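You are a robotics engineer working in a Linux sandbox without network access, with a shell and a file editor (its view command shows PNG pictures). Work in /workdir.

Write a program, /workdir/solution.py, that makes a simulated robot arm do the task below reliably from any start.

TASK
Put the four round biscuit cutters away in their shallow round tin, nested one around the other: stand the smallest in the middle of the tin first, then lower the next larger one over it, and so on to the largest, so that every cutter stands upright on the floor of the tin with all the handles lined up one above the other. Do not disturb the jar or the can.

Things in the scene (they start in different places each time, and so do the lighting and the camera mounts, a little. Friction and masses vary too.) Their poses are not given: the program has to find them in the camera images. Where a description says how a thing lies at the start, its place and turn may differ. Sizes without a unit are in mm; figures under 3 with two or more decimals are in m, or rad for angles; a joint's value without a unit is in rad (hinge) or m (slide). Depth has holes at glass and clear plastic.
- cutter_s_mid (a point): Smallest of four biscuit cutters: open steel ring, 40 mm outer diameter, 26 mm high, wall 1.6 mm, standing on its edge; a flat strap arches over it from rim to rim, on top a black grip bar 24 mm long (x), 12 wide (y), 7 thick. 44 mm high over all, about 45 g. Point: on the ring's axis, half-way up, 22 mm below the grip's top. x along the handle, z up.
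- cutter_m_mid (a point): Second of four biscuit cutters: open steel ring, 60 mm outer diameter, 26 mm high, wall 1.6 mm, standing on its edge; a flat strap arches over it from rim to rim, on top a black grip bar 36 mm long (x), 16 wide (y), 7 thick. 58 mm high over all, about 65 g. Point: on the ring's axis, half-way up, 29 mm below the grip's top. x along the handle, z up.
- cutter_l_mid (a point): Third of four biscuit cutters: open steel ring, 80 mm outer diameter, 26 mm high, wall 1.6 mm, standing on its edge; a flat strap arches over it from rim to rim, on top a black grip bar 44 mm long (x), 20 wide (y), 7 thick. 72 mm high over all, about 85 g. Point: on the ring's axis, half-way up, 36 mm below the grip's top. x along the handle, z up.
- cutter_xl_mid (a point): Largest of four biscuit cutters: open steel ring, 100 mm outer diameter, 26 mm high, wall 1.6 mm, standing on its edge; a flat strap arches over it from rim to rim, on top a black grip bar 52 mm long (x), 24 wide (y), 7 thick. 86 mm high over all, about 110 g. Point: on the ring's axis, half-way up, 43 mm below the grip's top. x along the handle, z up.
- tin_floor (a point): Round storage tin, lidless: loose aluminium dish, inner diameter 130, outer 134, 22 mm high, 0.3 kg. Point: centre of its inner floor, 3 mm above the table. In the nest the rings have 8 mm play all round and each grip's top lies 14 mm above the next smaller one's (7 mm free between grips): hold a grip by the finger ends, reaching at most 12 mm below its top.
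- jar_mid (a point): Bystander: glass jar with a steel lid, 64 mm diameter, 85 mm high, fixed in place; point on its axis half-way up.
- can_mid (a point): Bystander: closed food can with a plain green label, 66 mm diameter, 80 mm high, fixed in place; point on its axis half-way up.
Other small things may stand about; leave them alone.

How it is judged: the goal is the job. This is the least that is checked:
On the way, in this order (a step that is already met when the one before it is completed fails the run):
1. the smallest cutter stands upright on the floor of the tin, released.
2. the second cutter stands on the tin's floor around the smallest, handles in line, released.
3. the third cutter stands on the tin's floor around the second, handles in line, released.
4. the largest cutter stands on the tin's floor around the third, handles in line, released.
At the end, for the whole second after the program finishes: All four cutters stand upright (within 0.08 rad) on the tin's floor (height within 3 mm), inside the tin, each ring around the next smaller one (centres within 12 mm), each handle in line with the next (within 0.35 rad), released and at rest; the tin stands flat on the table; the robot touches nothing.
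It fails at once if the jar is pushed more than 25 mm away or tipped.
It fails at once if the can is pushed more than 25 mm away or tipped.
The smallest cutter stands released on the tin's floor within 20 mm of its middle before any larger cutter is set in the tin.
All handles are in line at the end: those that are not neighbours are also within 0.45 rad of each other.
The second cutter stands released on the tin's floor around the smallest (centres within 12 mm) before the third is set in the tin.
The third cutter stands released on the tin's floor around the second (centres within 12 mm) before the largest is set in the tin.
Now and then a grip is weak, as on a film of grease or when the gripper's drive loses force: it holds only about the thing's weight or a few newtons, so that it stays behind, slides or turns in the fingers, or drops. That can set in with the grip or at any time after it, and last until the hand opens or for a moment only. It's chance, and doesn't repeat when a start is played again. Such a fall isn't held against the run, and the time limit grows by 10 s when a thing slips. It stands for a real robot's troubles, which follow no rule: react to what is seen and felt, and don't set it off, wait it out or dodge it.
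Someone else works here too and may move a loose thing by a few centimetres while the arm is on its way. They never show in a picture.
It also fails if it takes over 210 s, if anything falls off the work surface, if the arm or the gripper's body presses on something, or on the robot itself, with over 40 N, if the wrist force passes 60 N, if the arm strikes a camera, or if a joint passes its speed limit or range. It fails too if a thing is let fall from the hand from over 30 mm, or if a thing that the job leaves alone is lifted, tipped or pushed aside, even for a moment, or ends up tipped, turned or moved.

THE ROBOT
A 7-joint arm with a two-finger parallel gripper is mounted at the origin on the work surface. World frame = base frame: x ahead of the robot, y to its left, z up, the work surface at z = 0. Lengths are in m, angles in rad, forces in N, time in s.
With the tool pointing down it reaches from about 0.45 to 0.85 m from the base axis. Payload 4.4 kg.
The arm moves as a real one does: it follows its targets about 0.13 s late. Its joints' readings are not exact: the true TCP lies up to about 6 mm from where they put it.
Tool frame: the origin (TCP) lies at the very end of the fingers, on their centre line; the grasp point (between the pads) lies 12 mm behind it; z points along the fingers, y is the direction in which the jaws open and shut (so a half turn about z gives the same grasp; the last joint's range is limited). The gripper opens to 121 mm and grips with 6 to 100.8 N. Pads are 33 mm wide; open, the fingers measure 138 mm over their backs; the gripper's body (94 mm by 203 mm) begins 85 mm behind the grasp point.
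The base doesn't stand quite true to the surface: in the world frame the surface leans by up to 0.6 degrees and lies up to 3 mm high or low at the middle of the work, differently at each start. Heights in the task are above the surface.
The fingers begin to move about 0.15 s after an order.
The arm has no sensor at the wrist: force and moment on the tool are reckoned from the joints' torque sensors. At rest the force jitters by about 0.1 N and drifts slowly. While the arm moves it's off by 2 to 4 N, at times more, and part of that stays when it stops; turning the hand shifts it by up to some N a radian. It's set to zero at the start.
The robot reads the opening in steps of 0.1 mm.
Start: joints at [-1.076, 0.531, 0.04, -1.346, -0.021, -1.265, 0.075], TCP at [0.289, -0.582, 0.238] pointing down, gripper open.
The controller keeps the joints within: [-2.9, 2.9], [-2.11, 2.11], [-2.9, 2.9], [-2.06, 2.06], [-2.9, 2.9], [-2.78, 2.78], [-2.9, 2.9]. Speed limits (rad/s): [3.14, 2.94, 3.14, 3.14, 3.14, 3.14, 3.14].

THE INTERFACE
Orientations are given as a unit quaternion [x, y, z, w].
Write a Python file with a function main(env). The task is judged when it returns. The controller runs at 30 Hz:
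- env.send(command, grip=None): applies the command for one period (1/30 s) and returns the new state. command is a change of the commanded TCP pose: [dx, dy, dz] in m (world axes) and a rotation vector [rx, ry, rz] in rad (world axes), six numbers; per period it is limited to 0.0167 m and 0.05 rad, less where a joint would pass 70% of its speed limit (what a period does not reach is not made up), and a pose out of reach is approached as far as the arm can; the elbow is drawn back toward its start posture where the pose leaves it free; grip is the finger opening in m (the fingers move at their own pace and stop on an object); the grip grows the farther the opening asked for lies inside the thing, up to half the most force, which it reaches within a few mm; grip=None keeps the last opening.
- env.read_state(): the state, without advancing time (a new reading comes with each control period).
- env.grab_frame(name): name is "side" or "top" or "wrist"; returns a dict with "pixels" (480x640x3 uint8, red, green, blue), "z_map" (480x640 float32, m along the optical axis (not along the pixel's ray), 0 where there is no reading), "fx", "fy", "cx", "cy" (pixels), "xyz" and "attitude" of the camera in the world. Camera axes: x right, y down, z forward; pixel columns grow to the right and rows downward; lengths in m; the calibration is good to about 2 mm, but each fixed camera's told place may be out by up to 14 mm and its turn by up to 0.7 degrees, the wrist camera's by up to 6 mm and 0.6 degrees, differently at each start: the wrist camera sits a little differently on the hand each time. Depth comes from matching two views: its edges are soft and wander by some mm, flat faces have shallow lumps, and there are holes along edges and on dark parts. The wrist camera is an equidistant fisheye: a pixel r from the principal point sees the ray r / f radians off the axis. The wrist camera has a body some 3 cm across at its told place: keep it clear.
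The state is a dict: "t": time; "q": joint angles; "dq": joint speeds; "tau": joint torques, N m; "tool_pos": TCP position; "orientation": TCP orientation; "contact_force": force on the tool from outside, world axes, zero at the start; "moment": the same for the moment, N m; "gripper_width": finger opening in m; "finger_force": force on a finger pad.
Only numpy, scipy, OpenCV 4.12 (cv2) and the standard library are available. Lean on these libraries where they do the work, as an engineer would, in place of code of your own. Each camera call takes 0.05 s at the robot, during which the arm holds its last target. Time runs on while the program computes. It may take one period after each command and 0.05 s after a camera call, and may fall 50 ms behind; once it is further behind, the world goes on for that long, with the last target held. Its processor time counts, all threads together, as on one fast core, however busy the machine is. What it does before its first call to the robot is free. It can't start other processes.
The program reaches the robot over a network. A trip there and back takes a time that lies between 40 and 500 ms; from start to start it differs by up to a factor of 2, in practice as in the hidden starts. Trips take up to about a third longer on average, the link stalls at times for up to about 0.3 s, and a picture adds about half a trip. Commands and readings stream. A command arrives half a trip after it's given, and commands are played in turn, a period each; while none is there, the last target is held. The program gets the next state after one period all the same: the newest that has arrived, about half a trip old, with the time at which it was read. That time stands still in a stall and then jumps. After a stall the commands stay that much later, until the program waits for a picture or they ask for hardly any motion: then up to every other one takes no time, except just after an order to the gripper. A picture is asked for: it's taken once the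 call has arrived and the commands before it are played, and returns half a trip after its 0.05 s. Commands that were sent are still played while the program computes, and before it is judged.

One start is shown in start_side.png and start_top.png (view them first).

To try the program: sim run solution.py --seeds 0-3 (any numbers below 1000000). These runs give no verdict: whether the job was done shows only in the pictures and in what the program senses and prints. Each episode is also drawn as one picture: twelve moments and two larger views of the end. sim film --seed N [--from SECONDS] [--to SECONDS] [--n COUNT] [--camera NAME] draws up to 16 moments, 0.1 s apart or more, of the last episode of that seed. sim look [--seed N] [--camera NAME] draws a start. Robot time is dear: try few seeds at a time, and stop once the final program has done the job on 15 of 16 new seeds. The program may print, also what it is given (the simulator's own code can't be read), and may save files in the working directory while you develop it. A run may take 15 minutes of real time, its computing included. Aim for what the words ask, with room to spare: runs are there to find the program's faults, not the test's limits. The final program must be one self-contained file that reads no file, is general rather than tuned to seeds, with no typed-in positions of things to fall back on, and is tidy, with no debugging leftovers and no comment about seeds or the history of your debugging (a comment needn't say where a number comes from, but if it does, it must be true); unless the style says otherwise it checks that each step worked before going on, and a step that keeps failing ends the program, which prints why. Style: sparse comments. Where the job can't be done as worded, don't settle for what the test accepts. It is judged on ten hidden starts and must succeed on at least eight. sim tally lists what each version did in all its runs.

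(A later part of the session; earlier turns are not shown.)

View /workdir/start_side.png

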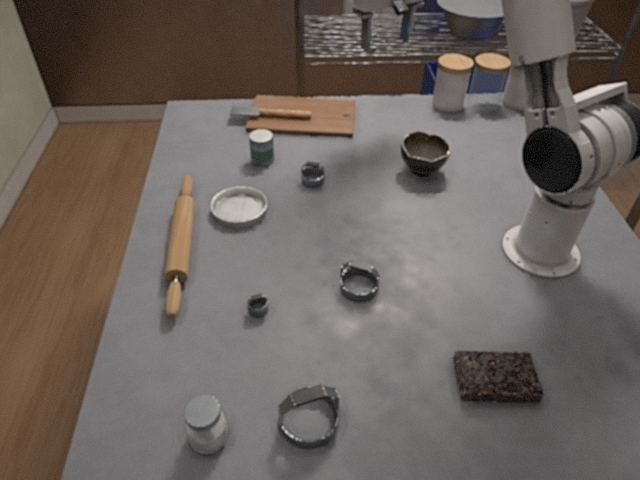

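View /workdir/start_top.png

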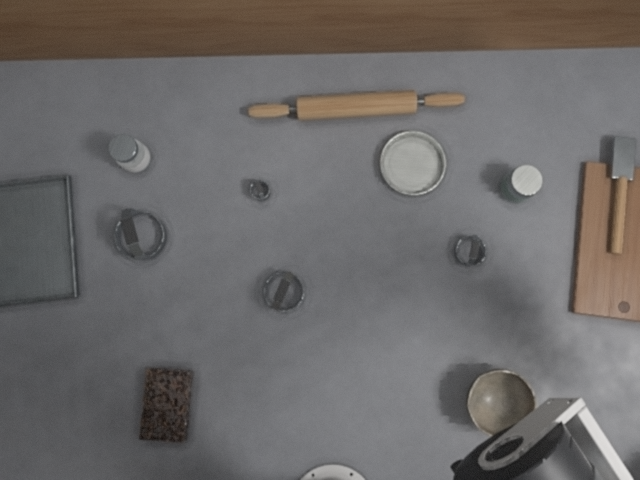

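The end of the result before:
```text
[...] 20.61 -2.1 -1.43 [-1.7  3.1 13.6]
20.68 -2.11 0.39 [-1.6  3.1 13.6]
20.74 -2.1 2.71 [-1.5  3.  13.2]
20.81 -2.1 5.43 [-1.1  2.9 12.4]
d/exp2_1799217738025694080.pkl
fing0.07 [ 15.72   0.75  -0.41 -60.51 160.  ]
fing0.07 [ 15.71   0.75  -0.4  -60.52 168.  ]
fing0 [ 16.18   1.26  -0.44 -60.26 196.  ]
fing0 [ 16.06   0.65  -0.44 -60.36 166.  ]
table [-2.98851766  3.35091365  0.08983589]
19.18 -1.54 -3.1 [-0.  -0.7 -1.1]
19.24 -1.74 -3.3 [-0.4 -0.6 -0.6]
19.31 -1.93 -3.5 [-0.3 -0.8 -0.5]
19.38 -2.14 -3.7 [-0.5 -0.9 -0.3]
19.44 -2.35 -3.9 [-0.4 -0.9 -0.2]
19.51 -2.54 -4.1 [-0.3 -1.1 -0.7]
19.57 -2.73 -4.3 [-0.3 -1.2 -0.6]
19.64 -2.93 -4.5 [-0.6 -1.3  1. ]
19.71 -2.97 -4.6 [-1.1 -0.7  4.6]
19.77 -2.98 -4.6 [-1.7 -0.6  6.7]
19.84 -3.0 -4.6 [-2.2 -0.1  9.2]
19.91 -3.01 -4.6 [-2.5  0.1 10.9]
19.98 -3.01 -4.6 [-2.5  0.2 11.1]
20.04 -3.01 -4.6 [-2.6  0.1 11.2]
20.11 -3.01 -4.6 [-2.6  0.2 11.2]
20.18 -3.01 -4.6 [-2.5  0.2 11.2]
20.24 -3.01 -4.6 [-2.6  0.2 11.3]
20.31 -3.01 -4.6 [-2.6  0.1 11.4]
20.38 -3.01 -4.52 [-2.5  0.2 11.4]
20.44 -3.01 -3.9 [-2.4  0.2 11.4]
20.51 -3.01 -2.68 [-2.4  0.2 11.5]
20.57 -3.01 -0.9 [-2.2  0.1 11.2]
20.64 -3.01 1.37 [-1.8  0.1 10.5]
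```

```bash
cd /workdir; cat > solution.py <<'E'
"""Nest four biscuit cutters in their tin.

The overhead camera gives rough places. The wrist camera, calibrated against the
fingers, gives exact poses by fitting shape models to its depth image.
"""
from dataclasses import dataclass

import cv2
import numpy as np
from scipy import ndimage
from scipy.optimize import least_squares
from scipy.spatial import cKDTree
from scipy.spatial.transform import Rotation

RATE = 30
UP = np.array([0.0, 0.0, 1.0])
DOWN = Rotation.from_euler("x", np.pi)
REACH = (0.43, 0.80)
TIME_LIMIT = 195
MAX_SETBACKS = 5

RING_HEIGHT = 0.026
TIN_FLOOR = 0.003
PAD_HALF_WIDTH = 0.0165
PAD_LENGTH = 0.0577
GRIP_DEPTH = 0.009
LOOK_OPENING = 0.075
LOOK_HEIGHT = 0.15


class Setback(Exception):
    """A step failed and may be tried again."""


class Dropped(Setback):
    """The cutter has left the fingers."""


def about_z(angle):
    return Rotation.from_rotvec(angle * UP)


def azimuth(p):
    return np.arctan2(p[..., 1], p[..., 0])


def wrap_half(angle):
    return (angle + np.pi / 2) % np.pi - np.pi / 2


def gap(a, b):
    return np.linalg.norm(a[:2] - b[:2])


def thin(points, count):
    return points[:: len(points) // count + 1]


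@dataclass
class Pose:
    pos: np.ndarray
    rot: Rotation

    def __mul__(self, other):
        return Pose(self.apply(other.pos), self.rot * other.rot)

    def inv(self):
        return Pose(-self.rot.inv().apply(self.pos), self.rot.inv())

    def apply(self, points):
        return points @ self.rot.as_matrix().T + self.pos

    def local(self, points):
        return (points - self.pos) @ self.rot.as_matrix()

    def shifted(self, offset):
        return Pose(self.pos + offset, self.rot)

    @property
    def axis(self):
        return self.rot.as_matrix()[:, 2]

    @property
    def yaw(self):
        return azimuth(self.rot.as_matrix()[:, 0])

    @property
    def tilt(self):
        return np.arccos(np.clip(self.axis[2], -1, 1))


def tool_down(pos, yaw):
    """Downward tool pose, in whichever half turn is nearer the middle of the last joint's range."""
    return Pose(pos, about_z(azimuth(pos) + wrap_half(yaw - azimuth(pos))) * DOWN)


# Shapes have their origin at the middle of their underside.

def wall_samples(radius, heights, count):
    a, z = np.meshgrid(np.linspace(0, 2 * np.pi, count, endpoint=False), heights)
    return np.c_[radius * np.cos(a.ravel()), radius * np.sin(a.ravel()), z.ravel()]


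def wall_distance(p, radius, height):
    beyond = np.maximum(np.abs(p[:, 2] - height / 2) - height / 2, 0)
    return np.hypot(np.hypot(p[:, 0], p[:, 1]) - radius, beyond)


def segment_distance(p, a, b):
    along = np.clip((p - a) @ (b - a) / ((b - a) @ (b - a)), 0, 1)
    return np.linalg.norm(p - a - along[:, None] * (b - a), axis=1)


class Tin:
    name, radius, height, yaws = "the tin", 0.066, 0.022, [0.0]
    samples = wall_samples(radius, [0.013, 0.019], 48)

    def distance(self, p):
        return wall_distance(p, self.radius, self.height)

    def relief(self, x, y):
        return 0.012 * (np.abs(np.hypot(x, y) - self.radius) < 0.003)


class Cutter:
    yaws = np.linspace(0, np.pi, 18, endpoint=False)

    def __init__(self, name, diameter, height, length, width):
        self.name, self.height, self.length, self.width = name, height, length, width
        self.radius = diameter / 2 - 0.0008
        shoulder = RING_HEIGHT + 0.7 * (height - 0.007 - RING_HEIGHT)
        self.arch = np.array([[0, height], [length / 2 - 0.001, height],
                              [diameter / 2, shoulder], [diameter / 2 - 0.0005, RING_HEIGHT]])
        # Depth edges are soft, so the grip and the strap look a little narrower than they are.
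        self.half_widths = width / 2 - np.array([0.001, 0.0025, 0.0025])
        handle = [[side * x, edge * (half - 0.001), z]
                  for a, b, half in zip(self.arch[:2], self.arch[1:], self.half_widths)
                  for x, z in np.linspace(a, b, 8)[1::2]
                  for side in (-1, 1) for edge in (-1, 0, 1)]
        self.samples = np.r_[handle, wall_samples(self.radius, [0.010, 0.021], 24)]

    def distance(self, p):
        profile = np.c_[np.abs(p[:, 0]), p[:, 2]]
        parts = [np.hypot(segment_distance(profile, a, b), np.maximum(np.abs(p[:, 1]) - half, 0))
                 for a, b, half in zip(self.arch, self.arch[1:], self.half_widths)]
        return np.min(parts + [wall_distance(p, self.radius, RING_HEIGHT)], axis=0)

    def relief(self, x, y):
        ring = 0.013 * (np.abs(np.hypot(x, y) - self.radius) < 0.003)
        handle = np.interp(np.abs(x), *self.arch[:3].T, right=0) * (np.abs(y) < self.width / 2)
        return np.maximum(ring, handle)

    def grasp(self, depth=GRIP_DEPTH):
        return Pose((self.height - depth) * UP, DOWN)


class Nest:
    """The tin and the cutters in it as one rigid shape."""
    name, radius, height, yaws = "the nest", Tin.radius, 0.09, [0.0]

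    def __init__(self, parts):
        self.parts = parts
        self.samples = np.vstack([pose.apply(shape.samples) for shape, pose in parts])

    def distance(self, p):
        return np.min([shape.distance(pose.local(p)) for shape, pose in self.parts], axis=0)


TIN = Tin()
CUTTERS = [Cutter("the smallest cutter", 0.040, 0.044, 0.024, 0.012),
           Cutter("the second cutter", 0.060, 0.058, 0.036, 0.016),
           Cutter("the third cutter", 0.080, 0.072, 0.044, 0.020),
           Cutter("the largest cutter", 0.100, 0.086, 0.052, 0.024)]


def camera_pose(frame):
    return Pose(np.array(frame["xyz"]), Rotation.from_quat(frame["attitude"]))


def pixel_rays(frame, fisheye):
    v, u = np.indices(frame["z_map"].shape)
    x, y = (u - frame["cx"]) / frame["fx"], (v - frame["cy"]) / frame["fy"]
    angle = np.maximum(np.hypot(x, y), 1e-9)
    stretch = np.tan(angle) / angle if fisheye else 1.0
    return np.dstack([x * stretch, y * stretch, np.ones_like(x)])


def fit_table(points):
    """Coefficients of the table's plane z = ax + by + c."""
    points = thin(points[np.abs(points[:, 2]) < 0.04], 6000)
    if len(points) < 100:
        raise Setback("the table is not in view")
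    design = np.c_[points[:, :2], np.ones(len(points))]
    plane = np.array([0, 0, np.percentile(points[:, 2], 35)])
    for band in (0.006, 0.004, 0.003, 0.002, 0.0015):
        flat = np.abs(design @ plane - points[:, 2]) < band
        plane = np.linalg.lstsq(design[flat], points[flat, 2], rcond=None)[0]
    return plane


def height_above(plane, points):
    return points[..., 2] - points[..., :2] @ plane[:2] - plane[2]


class HeightMap:
    CELL = 0.003
    CORNER = np.array([0.1, -0.75])
    SHAPE = (290, 500)

    def __init__(self, frame):
        points = camera_pose(frame).apply((pixel_rays(frame, False) * frame["z_map"][..., None])[frame["z_map"] > 0])
        radius = np.hypot(points[:, 0], points[:, 1])
        plane = fit_table(points[(radius > 0.3) & (radius < REACH[1]) & (np.abs(azimuth(points)) < 0.9)])
        self.heights = np.zeros(self.SHAPE, np.float32)
        self.update(points, plane)
        self.overhead = cv2.GaussianBlur(self.heights, (0, 0), 0.8)

    def cells(self, points):
        index = np.floor((points[..., :2] - self.CORNER) / self.CELL).astype(int)
        return tuple(np.moveaxis(np.clip(index, 0, np.array(self.SHAPE) - 1), -1, 0))

    def places(self):
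        return (np.dstack(np.indices(self.SHAPE)) + 0.5) * self.CELL + self.CORNER

    def update(self, points, plane):
        heights = height_above(plane, points)
        keep = heights < 0.2
        cells = self.cells(points[keep])
        self.heights[cells] = 0
        np.maximum.at(self.heights, cells, heights[keep].astype(np.float32))

    def shift(self, offset):
        self.heights = ndimage.shift(self.heights, np.round(offset[:2] / self.CELL), order=0)

    def erase(self, centre, radius):
        self.heights[np.linalg.norm(self.places() - centre[:2], axis=2) < radius] = 0

    def tallest_within(self, radius):
        size = 2 * int(radius / self.CELL) + 1
        disc = cv2.getStructuringElement(cv2.MORPH_ELLIPSE, (size, size))
        return cv2.dilate(cv2.medianBlur(self.heights, 3), disc)

    def workspace(self, inner, outer):
        places = self.places()
        radius = np.linalg.norm(places, axis=2)
        return (radius > inner) & (radius < outer) & (np.abs(azimuth(places)) < 1.05)

    def match(self, shape):
        """Best upright match of the shape in the overhead picture: (correlation, pose)."""
        n = int((shape.radius + 0.012) / self.CELL)
        x, y = np.mgrid[-n:n + 1, -n:n + 1] * self.CELL
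        allowed = self.workspace(0.33, 0.88)[n:-n, n:-n]
        places = self.places()[n:-n, n:-n]
        found = []
        for yaw in shape.yaws:
            c, s = np.cos(yaw), np.sin(yaw)
            template = cv2.GaussianBlur(shape.relief(c * x + s * y, c * y - s * x).astype(np.float32), (0, 0), 0.8)
            score = cv2.matchTemplate(self.overhead, template, cv2.TM_CCOEFF_NORMED)
            gain = cv2.matchTemplate(self.overhead, template, cv2.TM_CCOEFF) / (template.var() * template.size)
            score = np.where(allowed, score - 0.5 * np.maximum(np.abs(gain - 0.9) - 0.2, 0), -1)
            best = np.unravel_index(score.argmax(), score.shape)
            found.append((score[best], Pose(np.r_[places[best], 0], about_z(yaw))))
        return max(found, key=lambda f: f[0])

    def free_spot(self, near, radius):
        free = (self.tallest_within(radius + 0.04) < 0.009) & self.workspace(0.48, 0.72)
        if not free.any():
            raise Setback("there is no free spot on the table")
        places = self.places()[free]
        return np.r_[places[np.linalg.norm(places - near[:2], axis=1).argmin()], 0]

    def route(self, start, end, radius, hang):
        """TCP path that keeps a load hanging `hang` below it low and, where it can, over bare table."""
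        tallest = self.tallest_within(radius + 0.035)
        s = np.linspace(0, 1, 50)
        angle = np.interp(s, [0, 1], [azimuth(start), azimuth(end)])
        ends = [np.hypot(*start[:2]), np.hypot(*end[:2])]
        widest = min(0.24, gap(start, end))
        options = []
        for bulge in np.linspace(-widest, widest, 17):
            for skew in np.linspace(-widest, widest, 9) / 2:
                r = np.interp(s, [0, 1], ends) + bulge * np.sin(np.pi * s) + skew * np.sin(2 * np.pi * s)
                r = np.clip(r, min(REACH[0], *ends), max(REACH[1], *ends))
                xy = np.c_[r * np.cos(angle), r * np.sin(angle)]
                steps = np.linalg.norm(np.diff(xy, axis=0), axis=1)
                below = tallest[self.cells(xy)]
                options.append((steps @ (1 + 80 * below[1:]), xy, steps, below))
        _, xy, steps, below = min(options, key=lambda o: o[0])
        need = below + hang + 0.022
        need[0], need[-1] = max(need[0], start[2]), max(need[-1], end[2])
        run = np.r_[0, np.cumsum(steps)]
        z = np.max(need - 0.8 * np.abs(run[:, None] - run), axis=1)
        return np.c_[xy, z]


@dataclass
class Fit:
    pose: Pose
    seen: float  # share of the model that depth points confirm
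    missing: float  # share of the model that the camera sees through

    @property
    def score(self):
        return self.seen - 2 * self.missing

    def good(self, seen=0.5):
        return self.seen >= seen and self.missing <= 0.15 * self.seen


class View:
    """One wrist depth image in the world frame."""
    VOXEL = 0.003
    FLAT, HELD, FREE = [0, 1, 5], [0, 2, 4], [0, 1, 2, 3, 4, 5]

    def __init__(self, frame, rays, camera, tool, opening):
        self.frame, self.camera, self.tool = frame, camera, tool
        depth = frame["z_map"]
        world = camera.apply(rays * depth[..., None])
        x, y, z = np.moveaxis(tool.local(world), -1, 0)
        back = np.abs(y) - opening / 2
        fingers = (np.abs(x) < 0.021) & (back > -0.001) & (back < 0.018) & (z < 0.003)
        hand = (depth > 0) & (fingers | (z < -0.05) & (np.abs(x) < 0.07) & (np.abs(y) < 0.13))
        self.cloud = world[(depth > 0) & (cv2.dilate(hand.astype(np.uint8), np.ones((7, 7), np.uint8)) == 0)]
        self.plane = fit_table(self.cloud[np.linalg.norm(self.cloud[:, :2] - tool.pos[:2], axis=1) < 0.2])
        self.points = self.cloud[height_above(self.plane, self.cloud) > 0.007]
        self.nearest = cv2.erode(np.where(depth > 0, depth, 9).astype(np.float32), np.ones((3, 3), np.uint8))
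        self.nearest[self.nearest == 9] = 0

    def standing(self, pos, yaw, lift=0.0):
        """Upright pose on the table, or `lift` above it."""
        lean = Rotation.from_rotvec([self.plane[1], -self.plane[0], 0])
        return Pose(pos + (lift - height_above(self.plane, pos)) * UP, lean * about_z(yaw))

    def sees_through(self, points):
        x, y, z = self.camera.local(points).T
        r = np.maximum(np.hypot(x, y), 1e-9)
        shrink = np.arctan2(r, z) / r
        u = np.round(self.frame["cx"] + self.frame["fx"] * x * shrink).astype(int)
        v = np.round(self.frame["cy"] + self.frame["fy"] * y * shrink).astype(int)
        rows, columns = self.nearest.shape
        inside = (u >= 0) & (u < columns) & (v >= 0) & (v < rows)
        return inside & (self.nearest[v * inside, u * inside] > z + 0.004)

    def around(self, shape, pose):
        middle = pose.apply(shape.height / 2 * UP)
        return self.points[np.linalg.norm(self.points - middle, axis=1) < np.hypot(shape.radius, shape.height / 2) + 0.01]

    def judge(self, shape, pose):
        samples = pose.apply(shape.samples)
        seen = cKDTree(self.around(shape, pose)).query(samples, distance_upper_bound=0.003)[0] < np.inf
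        return Fit(pose, seen.mean(), (self.sees_through(samples) & ~seen).mean())

    def refine(self, shape, pose, free, bands=(0.007, 0.003)):
        """Robust fit of the freedoms `free`, out of x, y, z, roll, pitch and yaw."""
        def moved(values):
            change = np.zeros(6)
            change[free] = values
            return pose * Pose(change[:3] / 1000, Rotation.from_rotvec(change[3:] / 30))

        points = thin(self.around(shape, pose), 5000)
        for band in bands:
            near = thin(points[shape.distance(pose.local(points)) < band], 1500)
            if len(near) < 30:
                break
            pose = moved(least_squares(lambda v: 1000 * shape.distance(moved(v).local(near)), np.zeros(len(free)),
                                       loss="cauchy", f_scale=300 * band, ftol=1e-4, max_nfev=20).x)
        return self.judge(shape, pose)

    def candidates(self, shape, centre, reach, stride, placements, count):
        """Slide each placement (rotation, lift) over a grid of evidence and return the best poses."""
        half = int((reach + 0.1) / self.VOXEL)
        size = (2 * half + 1, 2 * half + 1, 56)
        corner = self.standing(centre, 0).pos - self.VOXEL * np.array([half, half, 1])
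        index = np.round((self.points - corner) / self.VOXEL).astype(int)
        solid = np.zeros(size, bool)
        solid[tuple(index[np.all((index >= 0) & (index < size), axis=1)].T)] = True
        evidence = ndimage.maximum_filter(solid, 3).ravel().astype(np.int8)
        grid = np.indices(size).reshape(3, -1).T
        evidence[(evidence == 0) & self.sees_through(corner + self.VOXEL * grid)] = -1
        evidence += solid.ravel()
        strides = np.array([size[1] * size[2], size[2], 1])
        span = np.arange(-(int(reach / self.VOXEL) // stride), int(reach / self.VOXEL) // stride + 1) * stride + half
        spots = np.stack(np.meshgrid(span, span, [1]), -1).reshape(-1, 3)
        found = []
        for rot, lift in placements:
            offsets = np.round((rot.apply(shape.samples) + lift * UP) / self.VOXEL).astype(int) @ strides
            votes = evidence.take((spots @ strides)[:, None] + offsets, mode="clip").sum(axis=1)
            found.append((votes.max(), Pose(corner + self.VOXEL * spots[votes.argmax()] + lift * UP, rot)))
        return [pose for _, pose in sorted(found, key=lambda f: -f[0])[:count]]

    def find_upright(self, shape, guess, reach, lift=0.0):
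        placements = [(about_z(guess.yaw + yaw), lift) for yaw in shape.yaws]
        best = self.candidates(shape, guess.pos, reach, 1, placements, 1)[0]
        return self.refine(shape, self.standing(best.pos, best.yaw, lift), self.FLAT[:2 + (len(shape.yaws) > 1)])

    def find_fallen(self, shape, guess, reach):
        placements = []
        for tilt in np.radians([0, 12, 25, 40, 55, 72, 90, 105]):
            for heading in np.linspace(0, 2 * np.pi, int(17 * np.sin(tilt)) + 1, endpoint=False):
                for spin in shape.yaws[::2]:
                    rot = Rotation.from_euler("ZYZ", [heading, tilt, spin - heading])
                    rest = shape.radius * np.sin(tilt) - RING_HEIGHT * min(np.cos(tilt), 0)
                    placements += [(rot, rest + lift) for lift in (0.001, 0.009, 0.017, 0.025)]
        fits = [self.refine(shape, pose, self.FREE, (0.01, 0.005, 0.003))
                for pose in self.candidates(shape, guess.pos, reach, 2, placements, 10)]
        return max(fits, key=lambda fit: fit.score)


class Arm:
    def __init__(self, env):
        self.env = env
        self.state = env.read_state()
        self.target = self.measured()
        self.holding = None

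    def measured(self):
        return Pose(np.array(self.state["tool_pos"]), Rotation.from_quat(self.state["orientation"]))

    def force(self):
        return np.array(self.state["contact_force"])

    def step(self, pose=None, grip=None):
        pose = pose or self.target
        command = np.r_[pose.pos - self.target.pos, (pose.rot * self.target.rot.inv()).as_rotvec()]
        self.target = pose
        self.state = self.env.send(command, grip)
        if self.holding and self.state["gripper_width"] < self.holding.width - 0.003:
            name, self.holding = self.holding.name, None
            raise Dropped(f"{name} slipped out of the fingers")

    def wait(self, seconds, until=lambda: False):
        start = self.state["t"]
        while self.state["t"] < start + seconds:
            self.step()
            if until():
                return True
        return False

    def arrived(self):
        now = self.measured()
        return (np.linalg.norm(now.pos - self.target.pos) < 0.0015 and np.abs(self.state["dq"]).max() < 0.02
                and (now.rot * self.target.rot.inv()).magnitude() < 0.01)

    def follow(self, goal, speed, path=(), force_limit=22):
        """Move smoothly through the points `path` to `goal`; back off on meeting anything."""
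        def twist(pose):
            return (about_z(-azimuth(pose.pos)) * pose.rot * DOWN.inv()).as_rotvec()

        points = np.vstack([self.target.pos, *path, goal.pos])
        run = np.r_[0, np.cumsum(np.linalg.norm(np.diff(points, axis=0), axis=1) + 1e-9)]
        first, last = twist(self.target), twist(goal)
        turn = np.linalg.norm(last - first) + abs(azimuth(goal.pos) - azimuth(self.target.pos))
        share = np.linspace(0, 1, int(RATE * max(run[-1] / speed, turn / 1.1)) + 2)
        track = np.c_[np.array([np.interp(share * run[-1], run, p) for p in points.T]).T,
                      first + share[:, None] * (last - first)]
        window = np.hanning(13)
        track = ndimage.convolve1d(np.pad(track, ((5, 5), (0, 0)), "edge"), window / window.sum(), 0, mode="nearest")
        rest, trail = self.force(), [self.target]

        def check():
            if np.linalg.norm(self.force() - rest) > force_limit:
                for pose in trail[::-1][:RATE]:
                    self.step(pose)
                raise Setback("the hand met something on its way")

        for row in track:
            trail.append(Pose(row[:3], about_z(azimuth(row[:3])) * Rotation.from_rotvec(row[3:]) * DOWN))
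            self.step(trail[-1])
            check()
        return self.wait(1.5, lambda: check() or self.arrived())

    def move(self, goal, speed, path=(), force_limit=22):
        if not self.follow(goal, speed, path, force_limit):
            self.target = self.measured()
            if not self.follow(goal, min(speed, 0.1), (), force_limit):
                self.target = self.measured()
                if np.linalg.norm(self.target.pos - goal.pos) > 0.003:
                    raise Setback("the arm does not reach its goal")

    def touch_down(self, travel):
        """Creep down until the load rests on something, at most `travel`."""
        forces = [self.force()[2]]
        for _ in range(int(travel / 0.0001)):
            self.step(self.target.shifted(-0.0001 * UP))
            forces.append(self.force()[2])
            if forces[-1] - min(forces) > 3.5:
                self.step(Pose(self.measured().pos, self.target.rot))
                return True
        return self.wait(0.5, lambda: self.force()[2] - min(forces) > 3.5)

    def open(self, width):
        self.holding = None
        self.step(grip=width)
        if not self.wait(2.5, lambda: abs(self.state["gripper_width"] - width) < 0.002):
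            raise Setback("the fingers do not open")

    def close_on(self, cutter):
        self.step(grip=cutter.width - 0.006)
        self.wait(1.5, lambda: self.state["finger_force"] > 35 or self.state["gripper_width"] < cutter.width - 0.004)
        self.wait(0.15)
        if abs(self.state["gripper_width"] - cutter.width) > 0.002:
            raise Setback(f"the fingers did not close on the grip of {cutter.name}")
        self.holding = cutter


class WristCamera:
    """The wrist camera, with its mount corrected by where it sees the fingers."""

    def __init__(self, arm):
        self.arm = arm
        frames = [arm.env.grab_frame("wrist") for _ in range(2)]
        self.rays = pixel_rays(frames[0], True)
        self.told_mount = arm.measured().inv() * camera_pose(frames[0])
        self.mount = self.told_mount.shifted(-np.mean([self.finger_error(frame) for frame in frames], axis=0))

    def finger_error(self, frame):
        half = self.arm.state["gripper_width"] / 2
        p = self.told_mount.apply((self.rays * frame["z_map"][..., None])[frame["z_map"] > 0])
        p = p[(np.abs(p[:, 0]) < 0.03) & (np.abs(p[:, 1]) < half + 0.025) & (np.abs(p[:, 2] + 0.044) < 0.032)]
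        x, y, z = p.T
        low = z > 0.01 - PAD_LENGTH
        front = np.median(x[low & (np.abs(x - np.percentile(x[low], 85)) < 0.0015)])
        pads = low & (np.abs(front - x - 0.012) < 0.008)
        middle = (np.median(y[pads & (y < 0)]) + np.median(y[pads & (y > 0)])) / 2
        pad_ends = ~low & (np.abs(front - x - 0.006) < 0.004) & (np.abs(np.abs(y - middle) - half - 0.0014) < 0.0008)
        error = np.array([front - PAD_HALF_WIDTH, middle, np.median(z[pad_ends]) + PAD_LENGTH])
        if not np.linalg.norm(error) < 0.015:
            raise Setback("the wrist camera does not see the fingers where they should be")
        return error

    def look(self):
        frame = self.arm.env.grab_frame("wrist")
        self.arm.step()
        tool = camera_pose(frame) * self.told_mount.inv()
        return View(frame, self.rays, tool * self.mount, tool, self.arm.state["gripper_width"])


class Job:
    def __init__(self, env):
        self.arm = Arm(env)
        self.home = self.arm.target
        self.map = self.first_map = HeightMap(env.grab_frame("top"))
        self.camera = WristCamera(self.arm)
        self.poses = {}
        for shape in [TIN] + CUTTERS:
            score, self.poses[shape] = self.map.match(shape)
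            if score < 0.4:
                raise Setback(f"{shape.name} is not in the overhead picture")
        self.overhead_error = None
        self.nested = 0
        self.nest_yaw = azimuth(self.poses[TIN].pos)
        self.nest_known = True
        self.setbacks = dict.fromkeys(CUTTERS, 0)

    def travel(self, goal):
        cutter = self.arm.holding
        radius, hang, speed = (cutter.radius, cutter.height - GRIP_DEPTH, 0.2) if cutter else (0.06, 0.02, 0.3)
        self.arm.move(goal, speed, self.map.route(self.arm.target.pos, goal.pos, radius, hang))

    def look_from_above(self, pos, yaw):
        goal = tool_down(np.r_[pos[:2], LOOK_HEIGHT], yaw)
        goal = goal.shifted(goal.rot.apply([-0.02, 0, 0]))
        goal.pos[:2] *= np.clip(np.hypot(*goal.pos[:2]), 0.40, 0.82) / np.hypot(*goal.pos[:2])
        self.arm.step(grip=LOOK_OPENING)
        self.travel(goal)
        return self.camera.look()

    def in_tin(self, cutter):
        return gap(self.poses[cutter].pos, self.poses[TIN].pos) < TIN.radius + cutter.radius - 0.005

    def sight(self, view, cutter, reach):
        """The cutter's pose in the view, whichever way it lies, or None."""
        guess = self.poses[cutter]
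        fit = view.refine(cutter, view.find_upright(cutter, guess, reach, 0.0015).pose, View.FREE)
        if not fit.good(0.65):
            fit = max(fit, view.refine(cutter, guess, View.FREE), key=lambda f: f.score)
        if not fit.good(0.65):
            fit = max(fit, view.find_fallen(cutter, guess, reach), key=lambda f: f.score)
        return fit.pose if fit.good() else None

    def locate(self, cutter):
        guess = self.poses[cutter]
        view = self.look_from_above(guess.pos, guess.yaw)
        pose = self.sight(view, cutter, 0.08)
        if pose is None:
            self.search_overhead(cutter)
            raise Setback(f"{cutter.name} is not where it was expected")
        if self.overhead_error is None:
            self.overhead_error = np.clip(pose.pos - guess.pos, -0.025, 0.025) * [1, 1, 0]
            self.map.shift(self.overhead_error)
            self.poses = {shape: rough.shifted(self.overhead_error) for shape, rough in self.poses.items()}
        self.map.update(view.cloud[::2], view.plane)
        self.poses[cutter] = pose

    def search_overhead(self, cutter):
        self.travel(self.home)
        fresh = HeightMap(self.arm.env.grab_frame("top"))
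        score, pose = fresh.match(cutter)
        if score < 0.75:
            new = np.minimum(fresh.overhead - ndimage.maximum_filter(self.first_map.overhead, 3), 0.03)
            new[~fresh.workspace(0.33, 0.88)] = 0
            new[np.linalg.norm(fresh.places() - self.poses[TIN].pos[:2], axis=2) < TIN.radius] *= 0.3
            pose.pos[:2] = fresh.places()[np.unravel_index(ndimage.gaussian_filter(new, 6).argmax(), new.shape)]
        self.poses[cutter] = pose if self.overhead_error is None else pose.shifted(self.overhead_error)

    def grasp_pose(self, cutter):
        pose = self.poses[cutter]
        tool = pose * cutter.grasp()
        level = tool_down(tool.pos, pose.yaw)
        if abs(wrap_half(self.arm.target.yaw - pose.yaw)) < 0.3:
            level = Pose(tool.pos, about_z(self.arm.target.yaw + wrap_half(pose.yaw - self.arm.target.yaw)) * DOWN)
        if pose.tilt < 0.08:
            return level
        if pose.tilt > 0.8:
            raise Setback(f"{cutter.name} lies on its side")
        return min(tool, Pose(tool.pos, tool.rot * about_z(np.pi)), key=lambda t: (t.rot * level.rot.inv()).magnitude())

    def pick(self, cutter):
        self.locate(cutter)
        for _ in range(3):
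            grasp = self.grasp_pose(cutter)
            above = grasp.shifted(-0.03 * grasp.axis)
            self.arm.move(above, 0.15, [np.r_[above.pos[:2], max(above.pos[2], self.arm.target.pos[2] - 0.03)]])
            fit = self.camera.look().refine(cutter, self.poses[cutter], View.FREE)
            if not fit.good(0.35):
                raise Setback(f"{cutter.name} has moved")
            shift = np.linalg.norm(fit.pose.pos - self.poses[cutter].pos)
            self.poses[cutter] = fit.pose
            if shift < 0.005:
                break
        self.arm.step(grip=cutter.width + 0.026)
        self.arm.move(self.grasp_pose(cutter), 0.04, force_limit=10)
        self.arm.close_on(cutter)
        self.held = self.arm.target.inv() * self.poses[cutter]
        self.held = Pose(np.array([0, 0, cutter.height - GRIP_DEPTH]), DOWN)
        if self.in_tin(cutter):
            self.nest_known = False
            rise = TIN_FLOOR + cutter.height
        else:
            self.map.erase(self.poses[cutter].pos, cutter.radius + 0.02)
            rise = 0.02
        self.arm.move(self.arm.target.shifted(rise * UP), 0.07)
        self.check_hold(self.camera.look())

    def check_hold(self, view):
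        """Measure how the cutter hangs in the fingers."""
        cutter = self.arm.holding
        starts = [self.held] + [cutter.grasp(depth).inv() for depth in (0.002, 0.008)]
        fit = max((view.refine(cutter, view.tool * start, View.HELD) for start in starts), key=lambda f: f.score)
        if not fit.good(0.12):
            raise Setback(f"{cutter.name} does not hang in the fingers as it should")
        self.held = view.tool.inv() * fit.pose

    def tool_for(self, pose):
        """Tool pose that brings the held cutter upright to `pose`."""
        rot = about_z(self.arm.target.yaw + wrap_half(pose.yaw - self.arm.target.yaw)) * DOWN
        slant = self.held.rot * DOWN.inv()
        if slant.magnitude() > 0.05:
            rot = rot * slant.inv()
        return Pose(pose.pos - rot.apply(self.held.pos), rot)

    def seat(self, index):
        """Where cutter `index` belongs: around the one before, drawn a little toward the tin's middle."""
        tin = self.poses[TIN]
        inner = self.poses[CUTTERS[index - 1]].pos if index else tin.pos
        xy = inner[:2] + np.clip((tin.pos - inner)[:2] / 2, -0.002, 0.002)
        return Pose(np.r_[xy, tin.pos[2] + TIN_FLOOR], about_z(self.nest_yaw))

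    def track_nest(self, view, reach):
        """Follow the tin and its nested cutters as one body; returns how far they moved."""
        shapes = [TIN] + CUTTERS[:self.nested]
        origin = self.poses[TIN]
        nest = Nest([(shape, origin.inv() * self.poses[shape]) for shape in shapes])
        fit = view.find_upright(nest, origin, reach)
        if not fit.good(0.15):
            raise Setback("the tin and the cutters in it are not as they were")
        for shape in shapes:
            self.poses[shape] = self.poses[shape].shifted(fit.pose.pos - origin.pos)
        return gap(fit.pose.pos, origin.pos)

    def nest_cutter(self, cutter):
        index = CUTTERS.index(cutter)
        top = CUTTERS[index - 1].height if index else TIN.height
        hover = (top + 0.014) * UP
        seat = self.seat(index)
        self.travel(tool_down(seat.pos + hover + (cutter.height - GRIP_DEPTH) * UP, seat.yaw))
        self.nest_known = False
        for _ in range(4):
            view = self.camera.look()
            self.check_hold(view)
            if self.track_nest(view, 0.07) > 0.008 and index:
                self.recheck_handles(index)
            goal = self.tool_for(self.seat(index).shifted(hover))
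            if gap(goal.pos, self.arm.target.pos) < 0.004:
                break
            self.arm.move(goal, 0.1)
        else:
            raise Setback("the tin does not stay in place")
        self.arm.move(self.tool_for(self.seat(index).shifted(0.014 * UP)), 0.05, [goal.pos], force_limit=10)
        view = self.camera.look()
        self.check_hold(view)
        self.track_nest(view, 0.006)
        self.set_down(self.seat(index))

    def recheck_handles(self, index):
        """The held cutter hides the handles below it, so step back to see how they point."""
        inner = CUTTERS[index - 1]
        here = self.arm.target
        self.travel(Pose(np.r_[self.poses[inner].pos[:2], here.pos[2]] + here.rot.apply([0, 0.08, 0]), here.rot))
        pose = self.sight(self.camera.look(), inner, 0.02)
        if pose is None:
            raise Setback(f"{inner.name} is no longer in the tin")
        self.nest_yaw += wrap_half(pose.yaw - self.nest_yaw)

    def set_down(self, pose):
        cutter = self.arm.holding
        self.arm.move(self.tool_for(pose.shifted(0.002 * UP)), 0.015, force_limit=8)
        if not self.arm.touch_down(0.006):
            raise Setback(f"{cutter.name} did not touch down")
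        self.poses[cutter] = pose
        self.let_go(cutter)

    def let_go(self, cutter):
        self.arm.open(cutter.width + 0.02)
        self.arm.move(self.arm.target.shifted(-0.025 * self.arm.target.axis), 0.1)

    def set_aside(self):
        cutter = self.arm.holding
        spot = self.map.free_spot(self.arm.target.pos, cutter.radius)
        self.travel(tool_down(spot + (cutter.height + 0.02) * UP, self.arm.target.yaw))
        view = self.camera.look()
        try:
            self.check_hold(view)
        except Setback:
            self.held = cutter.grasp(0.003).inv()
        self.poses[cutter] = view.standing(spot, self.arm.target.yaw)
        self.arm.move(self.tool_for(self.poses[cutter].shifted(0.004 * UP)), 0.015, force_limit=8)
        self.arm.touch_down(0.012)
        self.let_go(cutter)

    def seated(self, view, index, strict):
        pose = self.poses[CUTTERS[index]]
        inner = self.poses[CUTTERS[index - 1] if index else TIN]
        turn = abs(wrap_half(pose.yaw - self.nest_yaw)) if index else 0
        play, twist = (0.0045, 0.12) if strict else (0.009, 0.22)
        return (gap(pose.pos, inner.pos) < play and turn < twist and pose.tilt < 0.1
                and abs(height_above(view.plane, pose.pos) - TIN_FLOOR) < 0.0025)

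    def survey_nest(self):
        """Look into the tin with the empty hand and count the cutters that stand as they should."""
        old = self.poses[TIN]
        inside = [cutter for cutter in CUTTERS if self.in_tin(cutter)]
        view = self.look_from_above(old.pos, self.nest_yaw)
        self.map.update(view.cloud[::2], view.plane)
        tin = view.find_upright(TIN, old, 0.07)
        if not tin.good(0.35):
            raise Setback("the tin is not where it was")
        self.poses[TIN] = tin.pose
        for cutter in inside:
            self.poses[cutter] = self.poses[cutter].shifted(tin.pose.pos - old.pos)
            if cutter is not inside[-1]:
                fit = view.refine(cutter, self.poses[cutter], View.FLAT[:2], (0.003,))
                if fit.good(0.1):
                    self.poses[cutter] = fit.pose
                    continue
            self.poses[cutter] = self.sight(view, cutter, 0.07) or self.poses[cutter].shifted(0.01 * UP)
        if CUTTERS[0] in inside:
            turn = wrap_half(self.poses[CUTTERS[0]].yaw - self.nest_yaw)
            self.nest_yaw += turn if abs(turn) > 0.12 else 0
        self.nested = 0
        for index, cutter in enumerate(CUTTERS):
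            if cutter not in inside or not self.seated(view, index, cutter is inside[-1] and self.setbacks[cutter] < 2):
                break
            self.nested += 1
        self.nest_known = True

    def next_cutter(self):
        """Any larger cutter in the way comes out first."""
        in_the_way = [cutter for cutter in CUTTERS[self.nested + 1:] if self.in_tin(cutter)]
        return in_the_way[-1] if in_the_way else CUTTERS[min(self.nested, len(CUTTERS) - 1)]

    def attempt(self):
        if self.arm.holding:
            self.set_aside()
        elif not self.nest_known:
            self.survey_nest()
        else:
            cutter = self.next_cutter()
            self.pick(cutter)
            if cutter is not CUTTERS[self.nested]:
                return
            self.nest_cutter(cutter)
            self.survey_nest()
            if self.nested <= CUTTERS.index(cutter):
                raise Setback(f"{cutter.name} does not stand as it should")

    def run(self):
        while self.nested < len(CUTTERS):
            cutter = self.arm.holding or self.next_cutter()
            if self.arm.state["t"] > TIME_LIMIT:
                raise Setback(f"time ran out with {self.nested} cutters nested")
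            try:
                self.attempt()
            except Setback as setback:
                self.setbacks[cutter] += 1
                print(f"{self.arm.state['t']:.1f} s: {setback}")
                if isinstance(setback, Dropped):
                    self.poses[cutter] = Pose(self.arm.measured().pos * [1, 1, 0], about_z(self.arm.target.yaw))
                    if gap(self.poses[cutter].pos, self.poses[TIN].pos) < 0.16:
                        self.nest_known = False
                if self.setbacks[cutter] > MAX_SETBACKS and not self.arm.holding:
                    raise Setback(f"{cutter.name} keeps failing: {setback}") from setback
                if not self.arm.holding:
                    self.let_go(cutter)


def main(env):
    try:
        Job(env).run()
        print("Done: all four cutters are nested in the tin.")
    except Setback as setback:
        print(f"Stopped: {setback}.")
E
cat > t5.py <<'E'
import pickle,glob,time,numpy as np
from solution import *
for p in sorted(glob.glob('d/start*')):
    F=pickle.load(open(p,'rb'));t=time.process_time();m=HeightMap(F['top'])
    print([(round(float(s),2),np.round(q.pos[:2],3).tolist()) for s,q in (m.match(c) for c in [TIN]+CUTTERS)],time.process_time()-t)
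fr,log=pickle.load(open('d/exp1.pkl','rb'));D={t:(f,s) for t,f,s in fr}
class E:
    def __init__(s):s.t='fing0.121'
    def read_state(s):return D[s.t][1]
    def grab_frame(s,n):return D[s.t][0]
    def send(s,*a):return D[s.t][1]
e=E();a=Arm(e);cam=WristCamera(a);print(cam.mount.pos-cam.told_mount.pos)
def sh(f,v):return f"{np.round(f.pose.pos*1e3,1)} h {height_above(v.plane,f.pose.pos)*1e3:.1f} yaw {wrap_half(f.pose.yaw):.3f} tilt {f.pose.tilt:.3f} seen {f.seen:.2f} miss {f.missing:.2f}"
for t in D:
    if t[0] in '0123' and 'top' not in t:
        e.t=t;t0=time.process_time();v=cam.look();c=CUTTERS[int(t[0])];t1=time.process_time()
        if t[1:] in('held','grip'):
            f=v.refine(c,v.tool*c.grasp().inv(),View.HELD);h=v.tool.inv()*f.pose;print(t,sh(f,v),h.pos*1e3,(h.rot*DOWN.inv()).as_rotvec())
            f=v.refine(c,f.pose,View.FREE);h=v.tool.inv()*f.pose;print('   free',h.pos*1e3,(h.rot*DOWN.inv()).as_rotvec());continue
        f=v.find_upright(c,Pose(v.tool.pos,about_z(0)),.08);t2=time.process_time()
        print(t,sh(f,v),'|',sh(v.refine(c,f.pose,View.FREE),v),round(t1-t0,2),round(t2-t1,2))
        if t[1:]=='hi':
            t0=time.process_time();print('   fallen',sh(v.find_fallen(c,f.pose,.08),v),time.process_time()-t0)
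            print('   others',[ (round(g.seen,2),round(g.missing,2)) for g in (v.find_upright(o,f.pose,.03) for o in CUTTERS)])
E
python3 t5.py
```

```text
[(0.81, [0.69, -0.068]), (0.94, [0.404, -0.139]), (0.94, [0.363, 0.34]), (0.92, [0.524, 0.236]), (0.97, [0.452, 0.077])] 1.331565811
[(0.82, [0.444, 0.025]), (0.87, [0.372, 0.274]), (0.92, [0.381, -0.374]), (0.94, [0.62, 0.233]), (0.95, [0.524, -0.221])] 0.9550073480000001
[(0.79, [0.548, 0.242]), (0.91, [0.71, -0.077]), (0.93, [0.576, 0.379]), (0.96, [0.542, -0.184]), (0.97, [0.606, -0.052])] 0.9664079200000004
[(0.76, [0.536, -0.398]), (0.96, [0.516, 0.022]), (0.95, [0.524, -0.184]), (0.94, [0.401, 0.332]), (0.95, [0.552, 0.248])] 0.9600073050000004
[0.00342248 0.00331191 0.00083194]
0hi [ 4.086e+02 -1.594e+02 -1.000e-01] h 0.0 yaw 0.861 tilt 0.018 seen 0.94 miss 0.00 | [ 408.8 -158.7   -0. ] h 0.1 yaw 0.865 tilt 0.030 seen 0.94 miss 0.00 0.26 1.66
   fallen [ 408.8 -158.7   -0. ] h 0.1 yaw 0.867 tilt 0.030 seen 0.94 miss 0.00 2.6080449880000014
   others [(np.float64(0.94), np.float64(0.0)), (np.float64(0.09), np.float64(0.55)), (np.float64(0.03), np.float64(0.55)), (np.float64(0.07), np.float64(0.52))]
0rot [ 4.103e+02 -1.598e+02  3.000e-01] h 0.0 yaw 0.809 tilt 0.016 seen 0.94 miss 0.00 | [ 410.9 -159.5    0.5] h 0.1 yaw 0.809 tilt 0.010 seen 0.94 miss 0.00 0.18 0.53
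0lo [ 4.094e+02 -1.589e+02  4.000e-01] h -0.0 yaw 0.818 tilt 0.018 seen 0.94 miss 0.00 | [ 409.9 -158.7    0.5] h 0.1 yaw 0.822 tilt 0.009 seen 0.94 miss 0.00 0.05 0.5
0at [ 409.4 -158.9    0.6] h 0.0 yaw 0.823 tilt 0.018 seen 0.67 miss 0.00 | [ 410.2 -158.     0.5] h -0.1 yaw 0.823 tilt 0.040 seen 0.64 miss 0.00 0.04 0.86
0grip [ 387.4 -171.4   11.3] h 10.2 yaw 1.047 tilt 0.999 seen 0.47 miss 0.01 [-3.64572448e+01  5.55111512e-14  2.39769480e+01] [ 2.16346550e-16 -9.99336068e-01 -1.70368897e-16]
   free [-37.22378289  -2.25792329  23.09727741] [ 0.01965005 -1.03395971  0.05869894]
0held [ 387.5 -171.1   70. ] h 69.0 yaw 1.047 tilt 0.991 seen 0.45 miss 0.03 [-3.61072340e+01 -1.11022302e-13  2.42129490e+01] [ 2.82597608e-16 -9.91729409e-01 -5.49801031e-17]
   free [-36.63981102  -5.20281881  23.29977145] [ 0.10871071 -1.02180438  0.09760801]
1hi [374.1 317.4   0.6] h 0.0 yaw 0.313 tilt 0.013 seen 0.94 miss 0.00 | [374.1 317.4   0.4] h -0.2 yaw 0.312 tilt 0.012 seen 0.94 miss 0.00 0.03 0.58
   fallen [374.2 317.5   0.4] h -0.2 yaw 0.307 tilt 0.008 seen 0.94 miss 0.00 2.3343742029999994
   others [(np.float64(0.42), np.float64(0.26)), (np.float64(0.94), np.float64(0.0)), (np.float64(0.16), np.float64(0.5)), (np.float64(0.05), np.float64(0.52))]
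1lo [374.2 317.7   0.6] h 0.0 yaw 0.314 tilt 0.013 seen 0.92 miss 0.00 | [374.7 318.    0.5] h -0.0 yaw 0.321 tilt 0.010 seen 0.92 miss 0.00 0.09 1.03
2hi [534.1 210.5  -1.2] h 0.0 yaw 0.019 tilt 0.014 seen 0.95 miss 0.00 | [534.3 210.5  -1.4] h -0.2 yaw 0.018 tilt 0.010 seen 0.95 miss 0.00 0.04 0.72
   fallen [534.4 210.6  -1.4] h -0.2 yaw 0.019 tilt 0.003 seen 0.96 miss 0.00 2.404975225000001
   others [(np.float64(0.26), np.float64(0.38)), (np.float64(0.36), np.float64(0.33)), (np.float64(0.94), np.float64(0.0)), (np.float64(0.11), np.float64(0.55))]
2lo [534.1 210.5  -1.2] h 0.0 yaw 0.021 tilt 0.014 seen 0.91 miss 0.00 | [534.3 210.5  -1.4] h -0.2 yaw 0.023 tilt 0.006 seen 0.91 miss 0.00 0.17 0.87
3hi [459.7  51.   -0.5] h -0.0 yaw -0.174 tilt 0.015 seen 0.93 miss 0.00 | [459.9  51.   -0.7] h -0.2 yaw -0.174 tilt 0.008 seen 0.93 miss 0.00 0.04 0.58
   fallen [459.9  50.8  -0.7] h -0.2 yaw -0.175 tilt 0.012 seen 0.93 miss 0.00 2.4573801129999993
   others [(np.float64(0.28), np.float64(0.18)), (np.float64(0.25), np.float64(0.32)), (np.float64(0.31), np.float64(0.22)), (np.float64(0.93), np.float64(0.0))]
3rot [459.8  51.3  -0.5] h 0.0 yaw -0.165 tilt 0.017 seen 0.67 miss 0.00 | [459.7  51.4  -0.6] h -0.1 yaw -0.164 tilt 0.018 seen 0.66 miss 0.00 0.16 2.08
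3lo [ 4.597e+02  5.080e+01 -3.000e-01] h 0.0 yaw -0.152 tilt 0.015 seen 0.89 miss 0.00 | [460.   51.   -0.5] h -0.2 yaw -0.154 tilt 0.008 seen 0.89 miss 0.00 0.04 1.51
3at [ 4.604e+02  5.260e+01 -2.000e-01] h 0.0 yaw -0.168 tilt 0.015 seen 0.80 miss 0.00 | [ 4.606e+02  5.250e+01 -2.000e-01] h 0.0 yaw -0.162 tilt 0.008 seen 0.80 miss 0.00 0.04 2.07
3grip [ 4.673e+02  7.250e+01 -4.000e-01] h -0.0 yaw -0.262 tilt 0.006 seen 0.76 miss 0.00 [ 1.41879415e+01 -2.77555756e-14  7.76545263e+01] [ 2.45277437e-16 -6.91901794e-03  4.23667659e-19]
   free [14.20328247  0.72179698 77.65274304] [-0.00876898 -0.00748143  0.02363873]
3held [467.1  72.5  58.5] h 59.0 yaw -0.262 tilt 0.008 seen 0.74 miss 0.00 [14.01718616  0.         77.66459909] [ 2.44504841e-16 -8.21956088e-03  5.03302946e-19]
   free [13.98753835  0.88885014 77.67080476] [-0.01328301 -0.0105936   0.02914531]
```

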